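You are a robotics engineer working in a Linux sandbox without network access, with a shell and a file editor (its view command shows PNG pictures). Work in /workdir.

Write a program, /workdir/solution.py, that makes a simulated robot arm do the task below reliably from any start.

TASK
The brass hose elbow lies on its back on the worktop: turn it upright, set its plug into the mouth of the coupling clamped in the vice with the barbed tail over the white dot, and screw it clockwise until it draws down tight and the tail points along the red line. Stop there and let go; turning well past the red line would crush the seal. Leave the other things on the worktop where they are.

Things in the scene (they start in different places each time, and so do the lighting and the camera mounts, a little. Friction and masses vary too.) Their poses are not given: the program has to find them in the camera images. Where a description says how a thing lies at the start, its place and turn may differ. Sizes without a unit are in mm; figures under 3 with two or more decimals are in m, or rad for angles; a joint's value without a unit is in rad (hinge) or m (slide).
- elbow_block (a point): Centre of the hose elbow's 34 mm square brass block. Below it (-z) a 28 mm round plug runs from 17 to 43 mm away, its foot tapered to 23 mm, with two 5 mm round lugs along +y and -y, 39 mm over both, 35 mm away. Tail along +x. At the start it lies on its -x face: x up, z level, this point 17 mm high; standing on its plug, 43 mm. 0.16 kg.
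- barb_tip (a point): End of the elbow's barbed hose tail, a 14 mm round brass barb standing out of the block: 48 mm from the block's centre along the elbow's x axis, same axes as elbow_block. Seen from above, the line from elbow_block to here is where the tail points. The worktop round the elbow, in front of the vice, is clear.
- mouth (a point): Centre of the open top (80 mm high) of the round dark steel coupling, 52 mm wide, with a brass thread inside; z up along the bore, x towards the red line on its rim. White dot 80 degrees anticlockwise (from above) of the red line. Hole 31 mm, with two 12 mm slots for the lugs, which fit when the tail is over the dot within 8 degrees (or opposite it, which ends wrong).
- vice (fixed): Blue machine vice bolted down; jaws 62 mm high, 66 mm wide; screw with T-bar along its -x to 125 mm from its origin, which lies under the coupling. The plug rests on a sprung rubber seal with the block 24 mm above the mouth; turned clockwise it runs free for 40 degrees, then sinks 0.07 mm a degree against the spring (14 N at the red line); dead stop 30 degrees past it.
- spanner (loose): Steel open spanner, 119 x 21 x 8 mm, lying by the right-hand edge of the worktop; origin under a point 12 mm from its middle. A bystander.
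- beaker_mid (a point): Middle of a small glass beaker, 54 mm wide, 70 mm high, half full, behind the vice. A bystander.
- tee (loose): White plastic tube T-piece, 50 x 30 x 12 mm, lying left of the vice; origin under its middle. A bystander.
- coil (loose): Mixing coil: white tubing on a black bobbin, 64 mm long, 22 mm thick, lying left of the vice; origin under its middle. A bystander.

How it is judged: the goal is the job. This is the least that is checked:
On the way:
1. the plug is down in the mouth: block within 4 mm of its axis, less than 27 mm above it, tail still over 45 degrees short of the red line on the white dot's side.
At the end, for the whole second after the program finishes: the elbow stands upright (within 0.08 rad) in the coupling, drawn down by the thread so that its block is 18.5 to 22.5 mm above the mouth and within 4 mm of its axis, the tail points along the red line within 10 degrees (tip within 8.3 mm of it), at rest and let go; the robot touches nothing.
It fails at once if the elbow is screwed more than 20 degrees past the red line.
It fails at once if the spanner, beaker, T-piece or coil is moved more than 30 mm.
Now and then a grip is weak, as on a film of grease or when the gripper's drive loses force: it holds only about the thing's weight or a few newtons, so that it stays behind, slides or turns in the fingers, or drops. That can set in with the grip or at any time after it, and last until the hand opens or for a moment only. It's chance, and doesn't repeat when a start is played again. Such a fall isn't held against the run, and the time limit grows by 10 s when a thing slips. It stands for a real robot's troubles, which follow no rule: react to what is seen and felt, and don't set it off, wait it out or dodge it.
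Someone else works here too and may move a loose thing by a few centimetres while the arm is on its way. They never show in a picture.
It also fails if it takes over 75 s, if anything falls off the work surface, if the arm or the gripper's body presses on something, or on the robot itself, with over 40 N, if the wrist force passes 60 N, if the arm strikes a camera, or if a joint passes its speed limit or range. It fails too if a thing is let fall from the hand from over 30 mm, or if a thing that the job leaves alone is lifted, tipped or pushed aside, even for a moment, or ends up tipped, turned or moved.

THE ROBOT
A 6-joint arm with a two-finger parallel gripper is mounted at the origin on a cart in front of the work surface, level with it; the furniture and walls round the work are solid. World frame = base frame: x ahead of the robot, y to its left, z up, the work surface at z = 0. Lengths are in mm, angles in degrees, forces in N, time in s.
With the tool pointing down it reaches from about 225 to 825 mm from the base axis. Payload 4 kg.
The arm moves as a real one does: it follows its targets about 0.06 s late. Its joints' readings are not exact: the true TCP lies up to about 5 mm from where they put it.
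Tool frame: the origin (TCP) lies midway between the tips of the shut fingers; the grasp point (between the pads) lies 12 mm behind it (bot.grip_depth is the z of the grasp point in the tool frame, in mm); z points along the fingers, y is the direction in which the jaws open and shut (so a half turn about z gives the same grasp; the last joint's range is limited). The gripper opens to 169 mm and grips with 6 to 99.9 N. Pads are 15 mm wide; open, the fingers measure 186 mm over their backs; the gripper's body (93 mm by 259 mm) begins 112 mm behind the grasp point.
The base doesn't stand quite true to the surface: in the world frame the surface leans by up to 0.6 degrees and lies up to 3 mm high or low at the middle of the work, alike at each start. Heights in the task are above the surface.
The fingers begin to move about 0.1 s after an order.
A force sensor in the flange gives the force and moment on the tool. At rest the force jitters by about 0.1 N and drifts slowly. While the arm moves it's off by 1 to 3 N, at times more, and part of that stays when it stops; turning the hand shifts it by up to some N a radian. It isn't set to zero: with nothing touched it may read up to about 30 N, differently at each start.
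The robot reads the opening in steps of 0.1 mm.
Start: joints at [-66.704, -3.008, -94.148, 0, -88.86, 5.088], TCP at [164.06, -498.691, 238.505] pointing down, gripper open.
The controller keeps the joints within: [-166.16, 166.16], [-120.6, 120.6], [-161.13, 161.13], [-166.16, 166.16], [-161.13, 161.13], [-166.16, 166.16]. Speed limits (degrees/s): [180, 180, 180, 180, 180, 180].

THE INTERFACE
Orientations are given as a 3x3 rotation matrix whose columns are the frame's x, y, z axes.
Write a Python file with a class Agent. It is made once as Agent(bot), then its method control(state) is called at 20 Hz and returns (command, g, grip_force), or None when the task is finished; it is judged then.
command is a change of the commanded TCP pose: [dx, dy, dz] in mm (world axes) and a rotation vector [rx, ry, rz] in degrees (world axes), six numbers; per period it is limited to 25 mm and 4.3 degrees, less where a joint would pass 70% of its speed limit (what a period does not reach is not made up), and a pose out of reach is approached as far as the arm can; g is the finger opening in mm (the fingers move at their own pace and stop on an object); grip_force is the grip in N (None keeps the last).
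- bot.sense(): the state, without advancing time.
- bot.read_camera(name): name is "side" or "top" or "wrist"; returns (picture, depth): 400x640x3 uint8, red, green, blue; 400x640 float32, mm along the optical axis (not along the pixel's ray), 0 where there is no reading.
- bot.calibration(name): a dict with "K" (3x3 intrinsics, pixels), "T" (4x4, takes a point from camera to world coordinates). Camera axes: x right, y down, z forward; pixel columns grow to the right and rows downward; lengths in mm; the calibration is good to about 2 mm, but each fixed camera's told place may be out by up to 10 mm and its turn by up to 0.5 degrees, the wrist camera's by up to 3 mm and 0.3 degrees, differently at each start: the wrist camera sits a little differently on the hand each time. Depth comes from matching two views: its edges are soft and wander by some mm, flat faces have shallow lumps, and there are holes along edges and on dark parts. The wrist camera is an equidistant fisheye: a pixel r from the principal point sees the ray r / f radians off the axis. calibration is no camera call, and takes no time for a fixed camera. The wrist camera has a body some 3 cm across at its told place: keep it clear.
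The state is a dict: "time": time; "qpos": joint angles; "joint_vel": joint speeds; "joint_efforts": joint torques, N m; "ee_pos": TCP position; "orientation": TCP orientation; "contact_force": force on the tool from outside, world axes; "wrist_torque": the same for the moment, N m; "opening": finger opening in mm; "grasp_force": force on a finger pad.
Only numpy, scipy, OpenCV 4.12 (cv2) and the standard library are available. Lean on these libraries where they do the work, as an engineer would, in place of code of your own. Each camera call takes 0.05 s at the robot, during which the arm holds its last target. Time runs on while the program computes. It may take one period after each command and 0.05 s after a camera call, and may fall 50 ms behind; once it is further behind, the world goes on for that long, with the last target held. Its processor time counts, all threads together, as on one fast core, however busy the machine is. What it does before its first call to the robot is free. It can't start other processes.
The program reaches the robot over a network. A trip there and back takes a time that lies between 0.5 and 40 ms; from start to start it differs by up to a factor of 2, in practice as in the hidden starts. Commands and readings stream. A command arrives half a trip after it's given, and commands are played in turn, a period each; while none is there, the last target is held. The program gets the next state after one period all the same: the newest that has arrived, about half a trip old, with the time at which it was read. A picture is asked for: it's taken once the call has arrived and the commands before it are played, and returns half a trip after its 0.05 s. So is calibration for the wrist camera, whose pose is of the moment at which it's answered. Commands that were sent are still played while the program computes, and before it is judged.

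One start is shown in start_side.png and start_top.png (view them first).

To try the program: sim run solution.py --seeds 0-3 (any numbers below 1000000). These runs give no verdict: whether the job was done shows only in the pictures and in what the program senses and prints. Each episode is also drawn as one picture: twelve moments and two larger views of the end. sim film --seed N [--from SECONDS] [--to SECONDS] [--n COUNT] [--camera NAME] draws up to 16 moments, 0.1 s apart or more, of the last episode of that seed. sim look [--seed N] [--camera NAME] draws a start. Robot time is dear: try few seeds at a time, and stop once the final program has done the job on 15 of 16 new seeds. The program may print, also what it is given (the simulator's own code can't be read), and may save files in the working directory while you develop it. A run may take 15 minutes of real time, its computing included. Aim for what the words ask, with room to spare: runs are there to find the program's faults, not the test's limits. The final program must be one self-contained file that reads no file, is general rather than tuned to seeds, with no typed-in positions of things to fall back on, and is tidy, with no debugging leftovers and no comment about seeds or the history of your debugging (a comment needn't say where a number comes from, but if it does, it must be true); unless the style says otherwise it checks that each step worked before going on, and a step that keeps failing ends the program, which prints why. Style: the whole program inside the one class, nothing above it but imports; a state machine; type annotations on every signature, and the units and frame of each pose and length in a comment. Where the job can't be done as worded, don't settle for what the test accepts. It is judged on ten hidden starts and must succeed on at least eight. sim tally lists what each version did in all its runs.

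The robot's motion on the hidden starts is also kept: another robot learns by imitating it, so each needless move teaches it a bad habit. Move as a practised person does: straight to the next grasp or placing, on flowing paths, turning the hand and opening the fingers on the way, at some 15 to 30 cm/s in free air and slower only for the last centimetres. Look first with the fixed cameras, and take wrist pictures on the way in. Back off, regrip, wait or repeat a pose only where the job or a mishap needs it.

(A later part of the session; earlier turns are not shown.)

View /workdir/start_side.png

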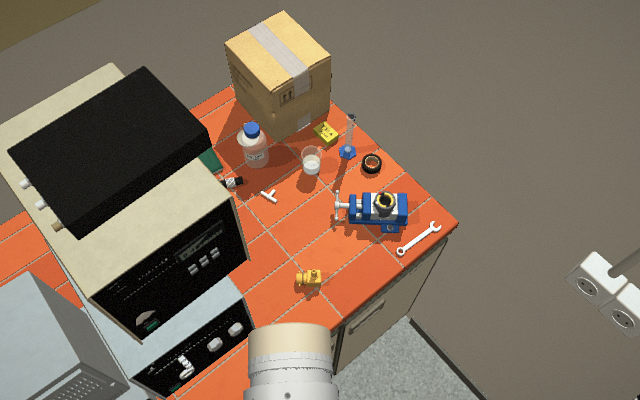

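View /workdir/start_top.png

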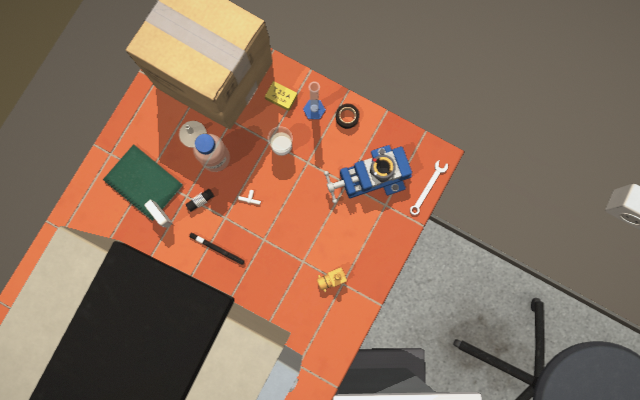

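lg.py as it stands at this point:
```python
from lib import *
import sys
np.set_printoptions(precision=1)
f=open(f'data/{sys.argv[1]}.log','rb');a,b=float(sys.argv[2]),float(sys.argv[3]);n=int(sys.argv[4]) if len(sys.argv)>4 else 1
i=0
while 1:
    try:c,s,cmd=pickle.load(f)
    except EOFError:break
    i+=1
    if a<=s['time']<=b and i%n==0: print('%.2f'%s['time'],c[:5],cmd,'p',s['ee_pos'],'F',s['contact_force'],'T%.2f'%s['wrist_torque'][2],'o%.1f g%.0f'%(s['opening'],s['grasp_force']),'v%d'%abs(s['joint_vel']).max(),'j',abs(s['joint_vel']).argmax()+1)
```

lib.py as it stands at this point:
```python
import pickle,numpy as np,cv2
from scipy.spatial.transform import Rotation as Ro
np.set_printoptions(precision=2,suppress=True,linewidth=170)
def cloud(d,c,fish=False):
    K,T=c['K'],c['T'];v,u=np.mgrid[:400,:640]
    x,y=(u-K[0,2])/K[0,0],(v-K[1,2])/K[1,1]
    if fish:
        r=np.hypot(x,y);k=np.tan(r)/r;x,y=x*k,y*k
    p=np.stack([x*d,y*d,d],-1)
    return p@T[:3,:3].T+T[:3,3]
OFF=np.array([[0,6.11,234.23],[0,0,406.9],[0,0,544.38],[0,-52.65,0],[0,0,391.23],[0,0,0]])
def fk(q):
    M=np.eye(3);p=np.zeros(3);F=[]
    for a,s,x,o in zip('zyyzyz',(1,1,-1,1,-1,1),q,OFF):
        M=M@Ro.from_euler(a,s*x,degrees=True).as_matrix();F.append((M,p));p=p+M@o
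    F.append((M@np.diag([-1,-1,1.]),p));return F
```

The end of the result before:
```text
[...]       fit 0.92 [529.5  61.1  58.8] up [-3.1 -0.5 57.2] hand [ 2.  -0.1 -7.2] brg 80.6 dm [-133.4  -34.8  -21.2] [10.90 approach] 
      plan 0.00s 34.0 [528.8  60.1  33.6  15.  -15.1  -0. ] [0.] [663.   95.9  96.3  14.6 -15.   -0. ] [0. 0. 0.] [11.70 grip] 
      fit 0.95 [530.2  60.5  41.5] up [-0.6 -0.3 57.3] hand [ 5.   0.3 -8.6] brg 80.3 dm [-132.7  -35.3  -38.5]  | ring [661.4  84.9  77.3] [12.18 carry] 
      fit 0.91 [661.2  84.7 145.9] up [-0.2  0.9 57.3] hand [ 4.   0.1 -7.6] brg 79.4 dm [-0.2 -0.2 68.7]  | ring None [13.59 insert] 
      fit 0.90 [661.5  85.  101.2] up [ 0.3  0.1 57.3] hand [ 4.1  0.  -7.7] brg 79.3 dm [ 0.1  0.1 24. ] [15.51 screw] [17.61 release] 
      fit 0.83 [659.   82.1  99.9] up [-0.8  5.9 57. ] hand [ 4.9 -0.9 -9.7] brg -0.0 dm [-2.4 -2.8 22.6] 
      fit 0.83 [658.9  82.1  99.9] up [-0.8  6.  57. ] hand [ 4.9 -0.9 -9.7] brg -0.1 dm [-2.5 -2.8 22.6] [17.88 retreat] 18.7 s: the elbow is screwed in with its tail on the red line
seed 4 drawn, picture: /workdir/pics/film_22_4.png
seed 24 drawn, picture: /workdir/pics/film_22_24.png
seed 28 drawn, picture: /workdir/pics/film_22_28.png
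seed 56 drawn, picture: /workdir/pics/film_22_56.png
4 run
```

```bash
cd /workdir; python3 lg.py r3546_2069 4.3 5.7;  python3 lg.py r3860_2075 4.8 8.1; sim film --seed 28 --from 4.5 --to 5.6 --n 12 --camera wrist
```

```text
4.33 grip [439.5  78.5  17.2 -96.4  60.   -0. ] p [439.2  79.5  17.1] F [-10.4   2.5  14.1] T-0.37 o62.0 g0 v0 j 1
4.45 grip [439.5  78.5  17.2 -96.4  60.   -0. ] p [439.4  78.8  17.1] F [-10.9   2.9  14.2] T-0.36 o62.0 g0 v1 j 1
4.50 grip [439.5  78.5  17.2 -96.4  60.   -0. ] p [439.5  78.2  17.1] F [-11.5   1.8  14.5] T-0.35 o62.0 g0 v0 j 1
4.55 grip [439.5  78.5  17.2 -96.4  60.   -0. ] p [439.5  78.3  17.1] F [-10.9   3.2  14.2] T-0.37 o59.1 g0 v0 j 1
4.60 grip [439.5  78.5  17.2 -96.4  60.   -0. ] p [439.5  78.3  17.1] F [-10.8   3.4  13.9] T-0.39 o50.0 g0 v0 j 1
4.65 grip [439.5  78.5  17.2 -96.4  60.   -0. ] p [439.5  78.3  17.1] F [-10.8   3.3  14.4] T-0.37 o38.6 g0 v0 j 5
4.70 grip [439.5  78.5  17.2 -96.4  60.   -0. ] p [439.5  78.2  17.1] F [-11.1   3.1  14.3] T-0.31 o33.8 g40 v0 j 1
4.75 turn_ [439.5  78.5  17.3 -96.4  60.   -0. ] p [439.5  78.2  17.1] F [-11.    3.2  14.3] T-0.32 o33.8 g40 v0 j 4
4.80 turn_ [439.5  78.5  18.5 -96.4  60.   -0. ] p [439.5  78.2  17.1] F [-10.9   3.1  14.2] T-0.31 o33.8 g40 v0 j 2
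4.85 turn_ [439.7  78.4  21.5 -96.2  59.8  -0. ] p [439.5  78.2  17.1] F [-10.9   3.2  14.2] T-0.32 o33.8 g40 v0 j 2
4.90 turn_ [440.2  78.3  26.5 -95.2  58.9  -0. ] p [439.6  78.2  17.3] F [-11.3   3.7  11.6] T-0.30 o33.9 g10 v5 j 6
4.95 turn_ [441.1  78.   31.  -93.7  57.4  -0. ] p [439.7  78.   18.7] F [-10.4   3.   11. ] T-0.58 o33.9 g6 v10 j 6
5.00 turn_ [442.2  77.6  35.  -91.6  55.5  -0. ] p [438.6  78.2  21.9] F [-12.3   3.2  11.6] T-0.22 o33.9 g6 v19 j 4
5.05 turn_ [443.6  77.1  38.5 -89.2  53.3  -0. ] p [438.7  78.   26.5] F [-12.3   3.2  13.9] T-0.18 o33.9 g6 v28 j 4
5.10 turn_ [445.1  76.6  41.5 -86.6  50.8  -0. ] p [439.9  77.6  30.9] F [-11.8   2.7  12.2] T-0.26 o33.9 g6 v36 j 4
5.15 turn_ [446.6  76.1  44.  -84.   48.4  -0. ] p [441.6  77.   34.9] F [-11.7   2.3  12.4] T-0.29 o33.9 g6 v41 j 4
5.20 turn_ [448.1  75.6  46.1 -81.4  45.9  -0. ] p [443.4  76.5  38.4] F [-10.4   3.8  13.7] T-0.32 o33.7 g6 v44 j 4
5.25 turn_ [449.6  75.1  48.  -78.7  43.5  -0. ] p [445.3  76.   41.4] F [-9.1  3.8 14.6] T-0.44 o31.6 g4 v44 j 4
5.30 turn_ [449.6  75.1  48.  -78.7  43.5  -0. ] p [446.9  75.7  43.9] F [-8.3  3.2 15.8] T-0.42 o26.6 g0 v45 j 4
5.35 recov [449.6  75.1  48.  -78.7  43.5  -0. ] p [448.6  75.8  46.2] F [-8.5 -0.9 16.4] T-0.38 o25.0 g0 v35 j 1
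5.47 recov [449.6  75.1  48.  -78.7  43.5  -0. ] p [449.5  76.1  47.9] F [-8.6  2.8 12.4] T-0.34 o24.0 g0 v3 j 1
5.53 recov [449.6  75.1  48.  -78.7  43.5  -0. ] p [449.4  74.7  47.6] F [-8.9  1.2 12.6] T-0.35 o24.0 g0 v1 j 6
5.58 recov [449.6  75.1  48.  -78.7  43.5  -0. ] p [449.5  74.8  47.8] F [-8.1  3.8 16.5] T-0.42 o24.0 g0 v0 j 3
5.62 recov [449.6  75.1  48.  -78.7  43.5  -0. ] p [449.4  74.8  47.8] F [-9.5  3.7 15.1] T-0.33 o24.0 g0 v0 j 6
4.84 grip [523.  102.8  18.9  80.8 -60.    0. ] p [523.1 102.5  18.8] F [-6.4 -0.4 -3.5] T0.12 o59.1 g0 v0 j 5
4.89 grip [523.  102.8  18.9  80.8 -60.    0. ] p [523.1 102.4  18.8] F [-6.2 -0.7 -3.5] T0.12 o50.0 g0 v0 j 5
4.94 grip [523.  102.8  18.9  80.8 -60.    0. ] p [523.1 102.4  18.8] F [-6.  -0.5 -3.3] T0.11 o38.6 g0 v0 j 1
4.99 grip [523.  102.8  18.9  80.8 -60.    0. ] p [523.2 102.4  18.8] F [-5.6 -0.3 -3.8] T0.01 o33.8 g40 v1 j 6
5.04 turn_ [523.  102.8  19.1  80.8 -60.    0. ] p [523.2 102.4  18.8] F [-6.2 -0.3 -4.1] T0.14 o33.8 g40 v0 j 6
5.09 turn_ [523.  102.8  20.2  80.8 -60.    0. ] p [523.2 102.4  18.8] F [-6.5 -0.3 -4. ] T0.15 o33.8 g40 v0 j 6
5.14 turn_ [522.9 102.8  23.2  80.7 -59.8   0. ] p [523.2 102.4  18.8] F [-6.2 -0.4 -3.8] T0.14 o33.8 g40 v0 j 1
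5.19 turn_ [522.9 102.7  27.2  80.6 -59.1   0. ] p [523.2 102.4  19. ] F [-5.8 -0.5 -7.1] T0.08 o33.8 g40 v3 j 2
5.24 turn_ [522.7 102.6  31.4  80.3 -57.8   0. ] p [522.9 102.2  20.7] F [-5.2 -0.7 -7.9] T0.09 o33.8 g40 v11 j 2
5.29 turn_ [522.5 102.3  35.5  79.8 -55.9   0. ] p [522.6 101.9  23.8] F [-6.1 -0.7 -6.3] T0.11 o33.8 g40 v22 j 2
5.34 turn_ [522.2 102.   39.4  79.3 -53.4   0. ] p [522.5 101.5  27.7] F [-6.8 -1.5 -6.7] T0.08 o33.8 g40 v33 j 2
5.39 turn_ [521.9 101.7  42.8  78.6 -50.5   0. ] p [522.4 101.2  31.8] F [-7.  -1.4 -6. ] T0.08 o33.8 g40 v44 j 6
5.44 turn_ [521.6 101.3  45.8  77.9 -47.3   0. ] p [522.2 100.8  35.9] F [-7.3 -1.1 -6.2] T0.09 o33.8 g40 v55 j 6
5.49 turn_ [521.2 100.9  48.5  77.1 -43.8   0. ] p [521.9 100.4  39.7] F [-5.7 -1.4 -6.4] T0.09 o33.8 g40 v66 j 6
5.54 turn_ [520.8 100.5  50.7  76.3 -40.3   0. ] p [521.6 100.2  43.2] F [-6.5 -1.1 -6.6] T0.07 o33.9 g17 v77 j 6
5.59 turn_ [520.4 100.1  52.5  75.4 -36.8   0. ] p [521.2  99.9  46.4] F [-5.6  0.4 -4.4] T0.09 o33.9 g13 v87 j 6
5.64 turn_ [520.1  99.7  54.1  74.7 -33.5   0. ] p [520.8  99.6  49.1] F [-6.   0.5 -4.6] T0.06 o33.8 g40 v93 j 6
5.69 turn_ [519.7  99.3  55.4  73.9 -30.2  -0. ] p [520.5  99.4  51.5] F [-5.7 -1.1 -4. ] T0.06 o33.8 g40 v97 j 6
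5.74 turn_ [519.3  98.9  56.4  73.2 -27.   -0. ] p [520.1  99.3  53.4] F [-5.1 -1.3 -3.7] T0.04 o33.8 g40 v99 j 6
5.79 turn_ [519.   98.5  57.4  72.4 -23.9  -0. ] p [519.6  99.4  54.9] F [-5.7 -0.5 -2.6] T-0.01 o33.8 g40 v99 j 6
5.84 turn_ [518.6  98.2  58.2  71.7 -20.7  -0. ] p [518.   99.7  55.2] F [-7.  -0.5 -4.7] T0.02 o33.8 g40 v99 j 6
5.89 turn_ [518.3  97.8  58.9  71.  -17.5  -0. ] p [515.5 100.2  55.1] F [-6.3 -1.  -5.4] T-0.01 o33.8 g40 v99 j 6
5.94 turn_ [517.9  97.4  59.4  70.2 -14.2  -0. ] p [513.7 100.   55.3] F [-6.6 -0.5 -5.8] T0.02 o33.8 g40 v99 j 6
5.99 turn_ [517.6  97.   59.9  69.4 -10.7  -0. ] p [513.6  99.2  55.7] F [-6.  -0.3 -6.3] T-0.00 o33.8 g40 v99 j 6
6.04 turn_ [517.2  96.6  60.3  68.6  -7.2  -0. ] p [514.1  98.2  57. ] F [-5.6 -0.2 -5.3] T-0.02 o33.8 g40 v98 j 6
6.09 turn_ [516.8  96.2  60.5  67.8  -3.7  -0. ] p [514.2  97.6  58.1] F [-5.9 -0.4 -4.7] T-0.03 o33.8 g40 v96 j 6
6.14 turn_ [516.4  95.8  60.6  67.   -0.2  -0. ] p [513.7  98.3  58.7] F [-5.7 -0.  -6.3] T-0.04 o33.8 g40 v99 j 6
6.19 turn_ [516.   95.3  60.5  66.2   3.2  -0. ] p [513.   98.8  59. ] F [-6.9  0.4 -4.5] T-0.04 o33.8 g40 v84 j 6
6.24 turn_ [515.6  94.9  60.3  65.4   6.7  -0. ] p [512.4  99.3  59.1] F [-6.9  1.9 -4.5] T-0.05 o33.8 g40 v76 j 6
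6.29 turn_ [515.2  94.5  60.   64.6  10.2  -0. ] p [512.   98.6  59.1] F [-6.8 -0.1 -4.5] T-0.07 o33.8 g40 v70 j 6
6.34 turn_ [514.9  94.1  59.5  63.8  13.7  -0. ] p [512.   98.2  58.9] F [-7.5  0.1 -5.3] T-0.09 o33.8 g40 v64 j 6
6.39 turn_ [514.5  93.7  58.7  63.   17.2  -0. ] p [512.5  98.1  58.4] F [-5.   0.2 -4.8] T-0.09 o33.8 g40 v59 j 6
6.44 turn_ [514.1  93.3  57.7  62.2  20.6  -0. ] p [512.1  97.6  57.9] F [-6.1  0.6 -5.6] T-0.10 o33.8 g40 v53 j 6
6.49 turn_ [513.8  92.9  56.4  61.5  23.7  -0. ] p [511.6  97.2  57.2] F [-5.8  1.1 -4.8] T-0.11 o33.8 g40 v52 j 2
6.54 turn_ [513.5  92.6  54.9  60.9  26.2  -0. ] p [511.3  96.8  56.1] F [-4.4  1.6 -4.8] T-0.11 o33.8 g40 v52 j 2
6.59 turn_ [513.3  92.4  53.3  60.4  28.   -0. ] p [511.   96.6  54.6] F [-5.9  1.6 -5.3] T-0.11 o33.8 g40 v49 j 2
6.64 turn_ [513.2  92.3  51.7  60.2  29.2  -0. ] p [510.7  96.4  52.7] F [-4.8  1.5 -5.1] T-0.11 o33.8 g40 v41 j 2
6.69 turn_ [513.1  92.2  50.   60.   29.9  -0. ] p [510.3  96.2  50.7] F [-4.7  1.4 -6.1] T-0.11 o33.8 g40 v31 j 2
6.74 turn_ [513.1  92.2  48.9  60.   30.   -0. ] p [510.   95.9  48.6] F [-5.2  2.3 -5.8] T-0.12 o33.8 g40 v21 j 2
6.79 turn_ [513.1  92.2  48.8  60.   30.   -0. ] p [509.8  95.7  46.9] F [-5.6  2.  -7.3] T-0.14 o33.8 g40 v11 j 2
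6.84 turn_ [513.1  92.2  48.8  60.   30.   -0. ] p [510.  95.  46.] F [-5.   1.7 -6.9] T-0.14 o33.8 g40 v3 j 2
6.89 turn_ [513.7  93.7  46.8  60.   28.5  -0. ] p [510.4  94.1  46.4] F [-5.4  1.2 -6.2] T-0.14 o33.8 g40 v2 j 4
7.01 turn_ [514.1  94.9  44.8  60.   27.   -0. ] p [511.9  92.6  47.7] F [-5.2  0.8 -5.8] T-0.14 o33.8 g40 v3 j 5
7.06 turn_ [514.3  95.8  42.8  60.   25.9  -0. ] p [513.2  93.6  46.8] F [-4.8  0.5 -5.7] T-0.08 o33.8 g40 v21 j 5
7.11 turn_ [514.5  96.4  40.9  60.   25.2  -0. ] p [514.   95.5  45.5] F [-6.3  1.8 -6.3] T-0.17 o33.8 g40 v22 j 5
7.16 turn_ [514.7  96.8  39.5  60.   24.7  -0. ] p [514.6  96.5  44.2] F [-6.   0.3 -5.6] T-0.13 o33.8 g40 v18 j 5
7.21 turn_ [514.8  97.1  38.6  60.   24.3  -0. ] p [515.1  96.5  42.6] F [-5.8  0.4 -5.3] T-0.13 o33.8 g40 v14 j 5
7.26 turn_ [514.8  97.3  37.9  60.   24.   -0. ] p [515.4  96.   40.9] F [-5.4 -0.7 -5.7] T-0.07 o33.8 g40 v10 j 5
7.31 turn_ [514.9  97.5  37.5  60.   23.9  -0. ] p [515.4  96.3  39.6] F [-4.7  0.9 -5.2] T-0.13 o33.8 g40 v7 j 5
7.36 turn_ [514.9  97.6  37.   60.   23.7  -0. ] p [515.3  96.7  38.5] F [-5.4  0.7 -5.7] T-0.12 o33.8 g40 v5 j 5
7.41 turn_ [514.9  97.6  36.6  60.   23.6  -0. ] p [515.2  97.   37.8] F [-5.6  0.7 -5.9] T-0.13 o33.8 g40 v3 j 5
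7.46 turn_ [515.   97.7  36.1  60.   23.6  -0. ] p [515.1  97.2  37.3] F [-5.7  0.9 -5.4] T-0.12 o33.8 g40 v2 j 5
7.51 turn_ [515.   97.7  35.7  60.   23.5  -0. ] p [515.1  97.4  36.8] F [-5.8  0.7 -5.7] T-0.13 o33.8 g40 v2 j 5
7.56 turn_ [515.   97.8  35.2  60.   23.5  -0. ] p [515.1  97.6  36.3] F [-5.7  0.9 -5.5] T-0.13 o33.8 g40 v1 j 5
7.61 turn_ [515.   97.8  34.8  60.   23.5  -0. ] p [515.   97.7  35.8] F [-5.8  0.9 -5.5] T-0.13 o33.8 g40 v1 j 5
7.66 turn_ [515.   97.8  34.3  60.   23.5  -0. ] p [515.   97.7  35.4] F [-5.6  1.  -5.5] T-0.13 o33.8 g40 v1 j 5
7.71 turn_ [515.   97.8  33.9  60.   23.5  -0. ] p [515.   97.8  34.9] F [-5.4  0.6 -5.4] T-0.12 o33.8 g40 v1 j 5
7.76 turn_ [515.   97.8  33.4  60.   23.5  -0. ] p [515.   97.8  34.6] F [-5.2  0.6 -6. ] T-0.12 o33.8 g40 v1 j 5
7.81 turn_ [515.   97.8  33.   60.   23.5  -0. ] p [515.1  97.8  34.5] F [-5.4  1.  -2.9] T-0.15 o33.8 g40 v3 j 6
7.86 turn_ [515.   97.8  33.   60.   23.5  -0. ] p [515.1  97.8  34.4] F [-5.2  1.  -0.3] T-0.12 o33.8 g40 v6 j 6
7.91 turn_ [515.   97.8  33.   60.   23.5  -0. ] p [515.1  97.8  34.4] F [-5.9  1.4  1.4] T-0.18 o33.8 g40 v1 j 6
7.96 turn_ [515.   97.8  33.   60.   23.5  -0. ] p [515.1  97.8  34.4] F [-6.3  1.5  2. ] T-0.18 o33.8 g40 v0 j 6
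8.01 turn_ [515.   97.8  33.   60.   23.5  -0. ] p [515.4  98.   34. ] F [-4.6  1.4 -4.2] T-0.09 o36.7 g0 v3 j 5
8.06 appro [515.   97.8  33.   60.   23.4   0. ] p [515.4  98.   33.7] F [-5.3  1.  -4.1] T-0.12 o45.8 g0 v0 j 6
picture: /workdir/pics/part_0_28.png
```

```bash
cd /workdir; cat > scan.py <<'E'
from lib import *
import glob
for fn in sorted(glob.glob('data/r*.log')):
    f=open(fn,'rb');L=[]
    while 1:
        try:L.append(pickle.load(f))
        except EOFError:break
    w=[(round(s['time'],2),c[:4],round(s['grasp_force'],1)) for c,s,_ in L if c in('turn_over','carry','insert','screw') and s['grasp_force']<32]
    if w:print(fn,len(w),w[:3],w[-1])
E
python3 scan.py; rm data/r*; sim run dbg.py --seeds 100-107 > o.txt; grep -E "^seed|peaks|s: " o.txt | sed 's/.*dm \[/dm [/' | cut -c1-220; python3 scan.py
```

```text
data/r3546_2069.log 11 [(4.9, 'turn', 10.1), (4.95, 'turn', 6.2), (5.0, 'turn', 5.9)] (10.85, 'turn', 0.0)
data/r3617_2072.log 1 [(7.92, 'turn', 0.0)] (7.92, 'turn', 0.0)
data/r3677_1896.log 1 [(7.53, 'turn', 0.0)] (7.53, 'turn', 0.0)
data/r3728_2008.log 1 [(7.74, 'turn', 0.0)] (7.74, 'turn', 0.0)
data/r3797_2062.log 13 [(7.72, 'turn', 0.0), (16.23, 'scre', 18.6), (16.28, 'scre', 12.5)] (16.78, 'scre', 11.8)
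data/r3819_2101.log 4 [(5.37, 'turn', 24.7), (5.42, 'turn', 21.6), (5.47, 'turn', 21.3)] (8.7, 'turn', 0.0)
data/r3830_2100.log 1 [(7.94, 'turn', 0.0)] (7.94, 'turn', 0.0)
data/r3860_2075.log 3 [(5.54, 'turn', 17.3), (5.59, 'turn', 13.4), (8.01, 'turn', 0.0)] (8.01, 'turn', 0.0)
data/r3875_2006.log 1 [(7.93, 'turn', 0.0)] (7.93, 'turn', 0.0)
data/r3881_2192.log 1 [(7.7, 'turn', 0.0)] (7.7, 'turn', 0.0)
data/r3918_2138.log 12 [(9.53, 'turn', 0.0), (14.08, 'scre', 16.1), (14.13, 'scre', 14.4)] (14.58, 'scre', 14.2)
seed 100: ran (17.97 s, 0.35 s of it while the program computed)
  peaks (forces smoothed over 0.04 s; joint_speed as a share of its limit): {'wrist_N': 12.53, 'joint_speed': 0.43}
dm [ 2.   2.  21.5] [15.79 retreat] 16.6 s: the elbow is screwed in with its tail on the red line
seed 101: ran (18.99 s, 0.33 s of it while the program computed)
  peaks (forces smoothed over 0.04 s; joint_speed as a share of its limit): {'wrist_N': 10.81, 'joint_speed': 0.5}
dm [ 0.8 -0.1 22.9] 14.2 s: the elbow is not yet screwed home
dm [-0.4 -3.6 21.5] [16.82 retreat] 17.7 s: the elbow is screwed in with its tail on the red line
seed 102: ran (18.22 s, 0.49 s of it while the program computed)
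  peaks (forces smoothed over 0.04 s; joint_speed as a share of its limit): {'wrist_N': 15.84, 'joint_speed': 0.54}; upsets: ['elbow was moved 26 mm at 2.4 s']
dm [ 0.9 -1.1 23.4] [16.05 retreat] 16.9 s: the elbow is screwed in with its tail on the red line
seed 103: ran (18.52 s, 0.47 s of it while the program computed)
  peaks (forces smoothed over 0.04 s; joint_speed as a share of its limit): {'wrist_N': 11.43, 'joint_speed': 0.42}; upsets: ['elbow was moved 18 mm at 2.5 s']
dm [-1.   2.  21.7] [16.35 retreat] 17.2 s: the elbow is screwed in with its tail on the red line
seed 104: ran (17.47 s, 0.32 s of it while the program computed)
  peaks (forces smoothed over 0.04 s; joint_speed as a share of its limit): {'wrist_N': 8.88, 'joint_speed': 0.55}
dm [ 0.1 -0.2 21.7] [15.31 retreat] 16.2 s: the elbow is screwed in with its tail on the red line
seed 105: ran (17.68 s, 0.34 s of it while the program computed)
  peaks (forces smoothed over 0.04 s; joint_speed as a share of its limit): {'wrist_N': 3.97, 'joint_speed': 0.51}; upsets: ['elbow was moved 29 mm at 2.8 s']
dm [ 3.5 -3.1 21.7] [15.51 retreat] 16.4 s: the elbow is screwed in with its tail on the red line
seed 106: ran (18.12 s, 0.33 s of it while the program computed)
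  peaks (forces smoothed over 0.04 s; joint_speed as a share of its limit): {'wrist_N': 10.85, 'joint_speed': 0.59}
dm [ 1.1 -2.7 21.5] [15.96 retreat] 16.8 s: the elbow is screwed in with its tail on the red line
seed 107: ran (18.04 s, 0.35 s of it while the program computed)
  peaks (forces smoothed over 0.04 s; joint_speed as a share of its limit): {'wrist_N': 10.98, 'joint_speed': 0.55}
dm [-1.6 -0.9 22.8] [15.87 retreat] 16.7 s: the elbow is screwed in with its tail on the red line
seed 100 drawn, picture: /workdir/pics/film_30_100.png
seed 101 drawn, picture: /workdir/pics/film_30_101.png
seed 102 drawn, picture: /workdir/pics/film_30_102.png
seed 103 drawn, picture: /workdir/pics/film_30_103.png
seed 104 drawn, picture: /workdir/pics/film_30_104.png
seed 105 drawn, picture: /workdir/pics/film_30_105.png
seed 106 drawn, picture: /workdir/pics/film_30_106.png
seed 107 drawn, picture: /workdir/pics/film_30_107.png
data/r3508_1806.log 6 [(5.07, 'turn', 28.1), (5.12, 'turn', 25.5), (5.17, 'turn', 25.2)] (8.4, 'turn', 0.0)
data/r3543_2073.log 11 [(8.17, 'turn', 0.0), (13.23, 'inse', 17.9), (13.28, 'inse', 11.0)] (13.77, 'scre', 10.3)
data/r3595_1876.log 1 [(7.53, 'turn', 0.0)] (7.53, 'turn', 0.0)
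data/r3606_1855.log 1 [(9.06, 'turn', 0.0)] (9.06, 'turn', 0.0)
data/r3635_2185.log 1 [(7.36, 'turn', 0.0)] (7.36, 'turn', 0.0)
data/r3701_1962.log 1 [(8.35, 'turn', 0.0)] (8.35, 'turn', 0.0)
data/r3739_2258.log 1 [(7.63, 'turn', 0.0)] (7.63, 'turn', 0.0)
data/r3929_2015.log 1 [(8.47, 'turn', 0.0)] (8.47, 'turn', 0.0)
```

```bash
cd /workdir; cat > inj.py <<'E'
import sys
mode=sys.argv[1]
open('dbg2.py','w').write(open('dbg.py').read()+'''
Dbg=Agent
class Agent(Dbg):
    MODE=%r
    t0=None;done=False
    def _drop_at(s,hand):
        up=s.command.copy();up[2]=150;h2=hand.copy();h2[2]=150
        yield from s._move(up,up,h2,h2,hand)
        yield from s._wait(3)
    def _carry(s):
        if not s.done and s.MODE in('vice','rim','beside'):
            s.done=True
            E=s._in_mouth(80,0);d=np.array([-1.,0,0])
            if s.MODE=='rim': E[:3,3]+=[7,5,43+6]
            if s.MODE=='vice': E[:3,3]+=[-3,48,43+3]
            if s.MODE=='beside':
                E[:3,3]+=[-85,-10,-80+43+20];E[:3,:3]=s._about('y',-25)@s._about('z',40)
            yield from s._drop_at(s._hand_for(E))
            s.t0=s.state['time'];yield from s._wait(6)
            return 'recover'
        return (yield from Base._carry(s))
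    def control(s,st):
        r=super().control(st)
        if r is None: return r
        if s.MODE=='turn' and not s.done and s.cur=='turn_over' and abs(s.command[4])<25: s.done=True;s.t0=st['time']
        if s.MODE=='dip' and not s.done and s.cur=='turn_over' and abs(s.command[4])<45: s.done=True;s.t0=st['time']
        if s.t0 is not None and st['time']<s.t0+.17:
            return (r[0],r[1],6) if s.MODE=='dip' else (r[0],60,r[2])
        return r
'''%mode)
E
show(){ grep -vE "drawn|^1 run|printed|ring.*80\. \]" | cut -c1-210; }
python3 inj.py turn; sim run dbg2.py --seeds 108 | show; python3 inj.py dip; sim run dbg2.py --seeds 109 | show; python3 inj.py rim; sim run dbg2.py --seeds 110 | show;python3 inj.py vice; sim run dbg2.py --seeds 111 | show; python3 inj.py beside; sim run dbg2.py --seeds 112 | show; ls -t pics | head -5
```

```text
seed 108: ran (24.02 s, 0.39 s of it while the program computed)
  peaks (forces smoothed over 0.04 s; joint_speed as a share of its limit): {'wrist_N': 11.11, 'joint_speed': 0.65}; upsets: ['elbow was moved 27 mm at 2.8 s']
    [0.00 survey] tag r3661_1950
      fit 0.99 [503.7 141.8  17. ] up [57.3  0.  -0. ] hand [-501.  -520.7  222.4] brg 173.4 dm [-152.2   84.4  -63. ] [0.13 approach] 
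      plan 0.08s 34.0 [504.4 147.4  13.3 -97.9  45.    0. ] [0.7] [529.8  99.2  37.3  60.  -45.   -0. ] [0.] 
      fit 0.97 [483.5 134.9  19.6] up [57.3  0.3 -0.8] hand [31.7 18.2 60.1] brg 163.7 dm [-172.3   77.5  -60.4]  | ring [651.8  72.5  80.9] [4.62 grip] 
      fit 0.95 [484.  134.1  19.5] up [57.3  0.  -0.2] hand [ 2.4 -0.9 -7.5] brg 152.5 dm [-167.8   61.7  -61.4] [5.11 turn_over] 
      fit 0.35 [499.4 115.8  46.3] up [55.9 -5.3 11.4] hand [18.1  7.8  0.7] brg 45.7 dm [-152.5   43.3  -34.6] 
      fit 0.95 [507.1 111.4  18.3] up [57.2  1.3 -3.8] hand [35.3  4.3 24.3] brg -161.3 dm [-144.7   38.9  -62.6] 6.2 s: the elbow has slipped
    [6.18 recover] 
      fit 0.96 [508.5 105.2  16.7] up [57.3  1.2 -1. ] hand [35.1  4.6 27. ] brg -129.8 dm [-143.4   32.8  -64.2] [6.94 approach] 
      plan 0.06s 34.0 [506.8 108.9  11.8 -64.9  30.   -0. ] [0.9] [527.5  78.5  39.9  45.  -60.   -0. ] [0.] 
      fit 0.97 [509.  107.6  18.3] up [57.3  0.1 -0.6] hand [16.7 -0.2 77.2] brg -167.5 dm [-142.9   35.1  -62.7]  | ring [648.1  71.2  79.6] [9.04 grip] 
      fit 0.98 [509.6 106.6  18.4] up [57.3  0.2 -1.1] hand [ 1.9 -0.2 -7.2] brg -170.3 dm [-138.5   35.4  -61.2]  | ring [649.4  70.1  80.1] [9.52 turn_over] 
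      fit 0.95 [523.6  75.3  55.6] up [ 1.5  0.7 57.3] hand [ 1.8  0.8 -7. ] brg 107.6 dm [-125.8    5.2  -24.5] [13.94 approach] 
      plan 0.01s 34.0 [524.2  74.6  34.6  44.8  -9.9   0. ] [0.] [648.8  70.   96.2  16.7 -10.   -0. ] [0. 0. 0.] [15.24 grip] 
      fit 0.96 [519.6  70.8  40.7] up [ 0.4  0.7 57.3] hand [-4.1  2.1 -8.6] brg 108.0 dm [-129.8    0.6  -39.4]  | ring [649.5  63.4  76.5] [16.07 carry] 
      fit 0.81 [648.8  61.8 144.4] up [ 0.4  0.8 57.3] hand [ 1.8  1.  -7.3] brg 79.2 dm [-0.6 -1.6 67.9] 
      fit 0.81 [648.8  61.8 144.4] up [ 0.4  0.8 57.3] hand [ 1.8  1.  -7.3] brg 79.2 dm [-0.6 -1.6 67.9]  | ring [647.1  65.3  77.2] [17.50 insert] 
      fit 0.89 [647.6  66.1 100.1] up [ 0.8  0.9 57.3] hand [ 2.5  0.4 -7.1] brg 80.4 dm [ 0.5  0.7 22.9] [19.52 screw] [21.57 release] 
      fit 0.93 [647.8  67.3  98.7] up [-1.8 -0.1 57.3] hand [ 6.3  1.1 -9. ] brg 1.8 dm [ 0.7  1.9 21.5] [21.85 retreat] 22.7 s: the elbow is screwed in with its tail on the red line
seed 109: ran (17.77 s, 0.33 s of it while the program computed)
  peaks (forces smoothed over 0.04 s; joint_speed as a share of its limit): {'wrist_N': 11.8, 'joint_speed': 0.55}
    [0.00 survey] tag r3644_2095
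      fit 0.99 [436.9  84.8  17. ] up [57.3  0.   0. ] hand [-467.6 -439.4  222. ] brg -54.2 dm [-135.2  -81.6  -63. ] [0.12 approach] 
      plan 0.08s 34.0 [438.4  91.5  15.   76.9 -60.   -0. ] [0.] [491.   58.3  36.1  60.   30.   -0. ] [0.1] 
      fit 0.97 [444.8 102.6  23.1] up [57.3 -0.1 -0.3] hand [-16.6   5.9  73.3] brg 163.1 dm [-127.2  -63.8  -56.9]  | ring None [4.45 grip] 
      fit 0.97 [444.1 102.1  21.6] up [57.3  0.4 -0.9] hand [-3.3 -0.5 -6.8] brg -159.0 dm [-127.9  -64.3  -58.4]  | ring None [4.92 turn_over] 
      fit 0.94 [494.5  58.5  53.7] up [ 0.4  1.7 57.3] hand [-2.4  3.7 -5.1] brg -21.1 dm [ -77.5 -107.8  -26.3] [7.63 approach] 
      plan 0.00s 34.0 [493.5  61.6  36.8  60.   -0.   -0. ] [0.] [570.1 167.1  96.  160.6  -0.   -0. ] [0. 0. 0.] [8.48 grip] 
      fit 0.98 [491.9  62.5  44.2] up [-1.3  0.6 57.3] hand [ 0.5 -1.1 -8. ] brg -21.1 dm [ -80.1 -103.9  -35.8]  | ring [577.1 180.4  79.8] [8.95 carry] 
      fit 0.90 [577.  185.3 148.1] up [-1.4  0.5 57.3] hand [ 0.7  3.9 -7.8] brg 80.0 dm [-0.2  4.9 68.3]  | ring [572.1 185.2  80.2] [11.17 insert] 
      fit 0.96 [572.5 185.  102.7] up [-0.3  0.5 57.3] hand [ 0.4  3.8 -7.6] brg 80.1 dm [ 0.4 -0.2 22.5] [13.23 screw] [15.33 release] 
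      fit 0.93 [576.7 180.6 101.4] up [-2.7  1.  57.2] hand [  1.1   5.9 -10.3] brg 1.6 dm [ 4.6 -4.6 21.2] [15.60 retreat] 16.4 s: the elbow is screwed in with its tail on the red line
seed 110: ran (13.76 s, 0.34 s of it while the program computed)
  peaks (forces smoothed over 0.04 s; joint_speed as a share of its limit): {'wrist_N': 4.39, 'joint_speed': 0.3}
    [0.00 survey] tag r3583_1996
      fit 0.99 [447.9  62.7  17. ] up [57.3 -0.  -0. ] hand [-443.3 -443.   221.9] brg 129.9 dm [-163.3  -43.9  -63. ] [0.14 approach] 
      plan 0.08s 34.0 [ 450.6   69.1   15.  -113.6   60.    -0. ] [0.] [494.   60.   36.1  -0.  -30.   -0. ] [0.] 
      fit 0.98 [462.4  68.7  23.5] up [57.3 -0.3 -0.3] hand [ 21.3 -12.3  67.1] brg 92.2 dm [-148.8  -37.9  -56.5] [4.33 grip] 
      fit 0.94 [462.1  68.   23.1] up [57.3 -0.5 -0.5] hand [ 2.4 -0.2 -7.7] brg 94.9 dm [-149.1  -38.7  -56.9] [4.81 turn_over] 
      fit 0.93 [490.6  60.2  54.6] up [-0.1 -0.8 57.3] hand [ 1.8  0.8 -6.6] brg 76.0 dm [-120.6  -46.5  -25.4] [8.44 approach] 
      plan 0.00s 34.0 [490.4  59.7  34.   -0.   -0.   -0. ] [0.] [609.2 106.5  96.    3.9  -0.   -0. ] [0. 0. 0.] [9.39 grip] 
      fit 0.98 [492.6  61.5  45. ] up [ 0.7  0.2 57.3] hand [  2.8  -1.7 -12.3] brg 75.9 dm [-118.6  -45.1  -35. ]  | ring [621.3 107.8  80.5] [9.88 carry] [11.68 recover] 
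      fit 0.79 [808.3 279.    5.4] up [ -5.3 -56.7  -6.1] hand [ 194.5 -154.9  112.1] brg -136.2 dm [187.  171.2 -75.1] [12.44 approach] 12.4 s: giving up: no grasp is clear of the obstacles
seed 111: ran (23.18 s, 0.33 s of it while the program computed)
  peaks (forces smoothed over 0.04 s; joint_speed as a share of its limit): {'wrist_N': 11.78, 'joint_speed': 0.58}
    [0.00 survey] tag r3925_1918
      fit 0.99 [478.9  16.   17. ] up [57.3 -0.  -0. ] hand [-389.2 -457.9  221.7] brg 76.1 dm [-114.1  -92.6  -63. ] [0.12 approach] 
      plan 0.08s 34.0 [479.3  22.1  13.9 -93.7  50.    0. ] [0.] [458.7  61.6  36.9  30.  -40.   -0. ] [0.] 
      fit 0.98 [475.4  31.   21.8] up [57.3  0.3  0.1] hand [15.8  3.6 74.4] brg -119.0 dm [-117.7  -77.6  -58.2] [4.27 grip] 
      fit 0.95 [475.1  30.2  21.5] up [57.3  0.1 -0.1] hand [ 2.2  0.2 -7.3] brg 170.7 dm [-118.   -78.4  -58.5] [4.73 turn_over] 
      fit 0.93 [455.7  59.7  56.5] up [-0.3  1.5 57.3] hand [ 1.4  2.  -7. ] brg 77.8 dm [-137.3  -48.9  -23.5] [8.80 approach] 
      plan 0.00s 34.0 [455.1  59.1  33.6  30.   -0.1  -0. ] [0.] [591.4 107.5  96.   31.8  -0.   -0. ] [0. 0. 0.] [9.85 grip] 
      fit 0.96 [454.9  58.   43.4] up [ 0.4  0.2 57.3] hand [ -0.3   3.  -11.5] brg 78.2 dm [-138.1  -50.6  -36.6]  | ring [587.6 117.   79.1] [10.32 carry] [12.18 recover] 
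      fit 0.94 [586.  164.3 104.6] up [ 0.4 -0.2 57.3] hand [ 1.3  2.  10.4] brg 79.9 dm [-1.5 47.3 25.5] [12.44 put_back] [14.54 approach] 
      plan 0.00s 34.0 [665.2 211.2  34.5  45.   -0.   -0. ] [0.] [585.9 115.9  95.1  31.8  -0.   -0. ] [0. 0. 0.] [14.89 grip] 
      fit 0.75 [666.9 212.5  42.5] up [-0.2  0.3 57.3] hand [ 2.8  0.3 -9.1] brg 93.5 dm [ 79.4  95.5 -36.6] 
      fit 0.75 [666.9 212.5  42.5] up [-0.2  0.3 57.3] hand [ 2.8  0.3 -9.1] brg 93.5 dm [ 79.4  95.5 -36.6]  | ring None [15.36 carry] 
      fit 0.96 [589.1 116.1 148.2] up [-0.1  1.5 57.3] hand [ 2.9  2.1 -9.1] brg 79.6 dm [ 1.6 -0.9 69. ]  | ring [586.9 117.6  79. ] [16.73 insert] 
      fit 0.95 [586.6 118.  102.8] up [-0.4  0.3 57.3] hand [ 2.8  1.5 -9.1] brg 80.8 dm [-0.3  0.4 23.8] [18.64 screw] [20.74 release] 
      fit 0.98 [586.4 118.1 100.8] up [-2.4  0.6 57.2] hand [  2.8   1.7 -11.1] brg 1.0 dm [-0.5  0.5 21.9] [21.02 retreat] 21.9 s: the elbow is screwed in with its tail on the red line
seed 112: ran (32.55 s, 0.52 s of it while the program computed)
  peaks (forces smoothed over 0.04 s; joint_speed as a share of its limit): {'wrist_N': 13.53, 'joint_speed': 0.59}
    [0.00 survey] tag r3617_2084
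      fit 0.99 [402.9 149.7  17. ] up [57.3  0.  -0. ] hand [-539.9 -427.5  222.2] brg -126.1 dm [-251.5   30.6  -63. ] [0.15 approach] 
      plan 0.07s 34.0 [403.2 156.6  15.   87.6 -60.   -0. ] [0.] [418.6  94.6  36.1  45.   30.   -0. ] [0.] 
      fit 0.97 [401.8 143.2  21.3] up [57.3 -0.  -1. ] hand [-31.3   0.9  52.2] brg -142.8 dm [-252.7   24.2  -58.7]  | ring [653.7 112.   84.2] [4.61 grip] 
      fit 0.97 [401.4 142.2  20.6] up [57.3  0.1 -0.8] hand [-3.1 -0.  -8.1] brg -138.4 dm [-252.3   30.3  -63.6]  | ring [651.5 109.8  84.2] [5.09 turn_over] 
      fit 0.97 [420.7  94.4  53.7] up [ 0.4  0.9 57.3] hand [-1.9  2.5 -6.4] brg -6.0 dm [-230.8  -15.5  -30.5] [8.12 approach] 
      plan 0.00s 34.0 [421.8  97.6  36.9  45.   -0.   -0. ] [0.] [650.2 111.4 100.2 130.2  -0.   -0. ] [0.  0.7 3.9] [9.03 grip] 
      fit 0.99 [420.4  97.7  43.3] up [-1.  -0.5 57.3] hand [-0.2 -0.8 -6.7] brg -5.1 dm [-231.1  -12.1  -40.9]  | ring [650.  107.6  78.4] [9.51 carry] [11.46 recover] 
      fit 0.73 [511.5  92.6  17.7] up [57.2 -2.2  1.9] hand [-55.4 -40.3  10.1] brg -39.0 dm [-138.5  -15.   -60.6] [12.22 approach] 
      plan 0.13s 34.0 [511.5  92.6  11.7 -37.8  -0.    0. ] [0.] [523.6  48.6   9.4 -15.   -0.   -0. ] [0.] 
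      fit 0.97 [507.   94.6  17.3] up [57.3 -1.9 -0.2] hand [-4.8  1.6 80.9] brg 6.8 dm [-143.   -13.1  -61.1]  | ring [644.6 107.7  78.7] [15.39 grip] 
      fit 0.98 [507.7  94.2  17.4] up [57.3 -0.7  0.1] hand [ 0.9 -0.1 -6.4] brg -6.1 dm [-136.9  -13.5  -61.2]  | ring [645.1 107.4  78.9] [15.87 turn_over] 
      fit 0.97 [523.2  47.1  29.2] up [57.3 -0.3  0.9] hand [ 1.4  2.5 -6.5] brg -45.8 dm [-121.9  -60.3  -49.7] [17.44 approach] 
      plan 0.06s 34.0 [528.4  46.8  13.7 -15.  -40.    0. ] [0.] [443.7  45.4  36.8  45.   50.   -0. ] [0.] [18.59 grip] 
      fit 0.94 [525.5  44.   16.4] up [57.3 -1.3 -0.5] hand [ 1.4  4.4 -3.4] brg 48.4 dm [-119.6  -63.4  -62.5]  | ring [648.4 103.1  77.9] [19.38 turn_over] 
      fit 0.92 [448.4  46.7  53.1] up [ 0.4  2.1 57.3] hand [-1.2  2.5 -5.8] brg -4.5 dm [-200.   -56.4  -24.8] [22.31 approach] 
      plan 0.00s 34.0 [449.5  48.6  38.   44.7  -0.   -0.3] [0.] [647.1 104.7  93.9 130.2  -0.   -0. ] [0.  0.7 3.9] [23.51 grip] 
      fit 0.98 [447.4  49.4  43.7] up [-0.9 -0.2 57.3] hand [-0.6 -1.2 -6. ] brg -4.8 dm [-201.   -53.8  -34.3]  | ring None [23.98 carry] 
      fit 0.89 [650.4 104.5 146.1] up [-1.5  0.5 57.3] hand [-1.2  2.3 -5.8] brg 79.6 dm [ 1.9  1.4 68.1]  | ring [647.4 112.2  80.4] [26.01 insert] 
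      fit 0.97 [647.  112.3 103.5] up [-1.5  1.6 57.3] hand [-0.6  2.1 -6.1] brg 79.3 dm [-0.5  0.1 23.1] [28.04 screw] [30.09 release] 
      fit 0.96 [648.2 110.1 101.6] up [-1.3 -0.7 57.3] hand [-2.8  3.4 -8.5] brg 0.9 dm [ 0.8 -2.  21.2] [30.38 retreat] 31.2 s: the elbow is screwed in with its tail on the red line
film_35_112.png
film_34_111.png
film_33_110.png
film_32_109.png
film_31_108.png
```

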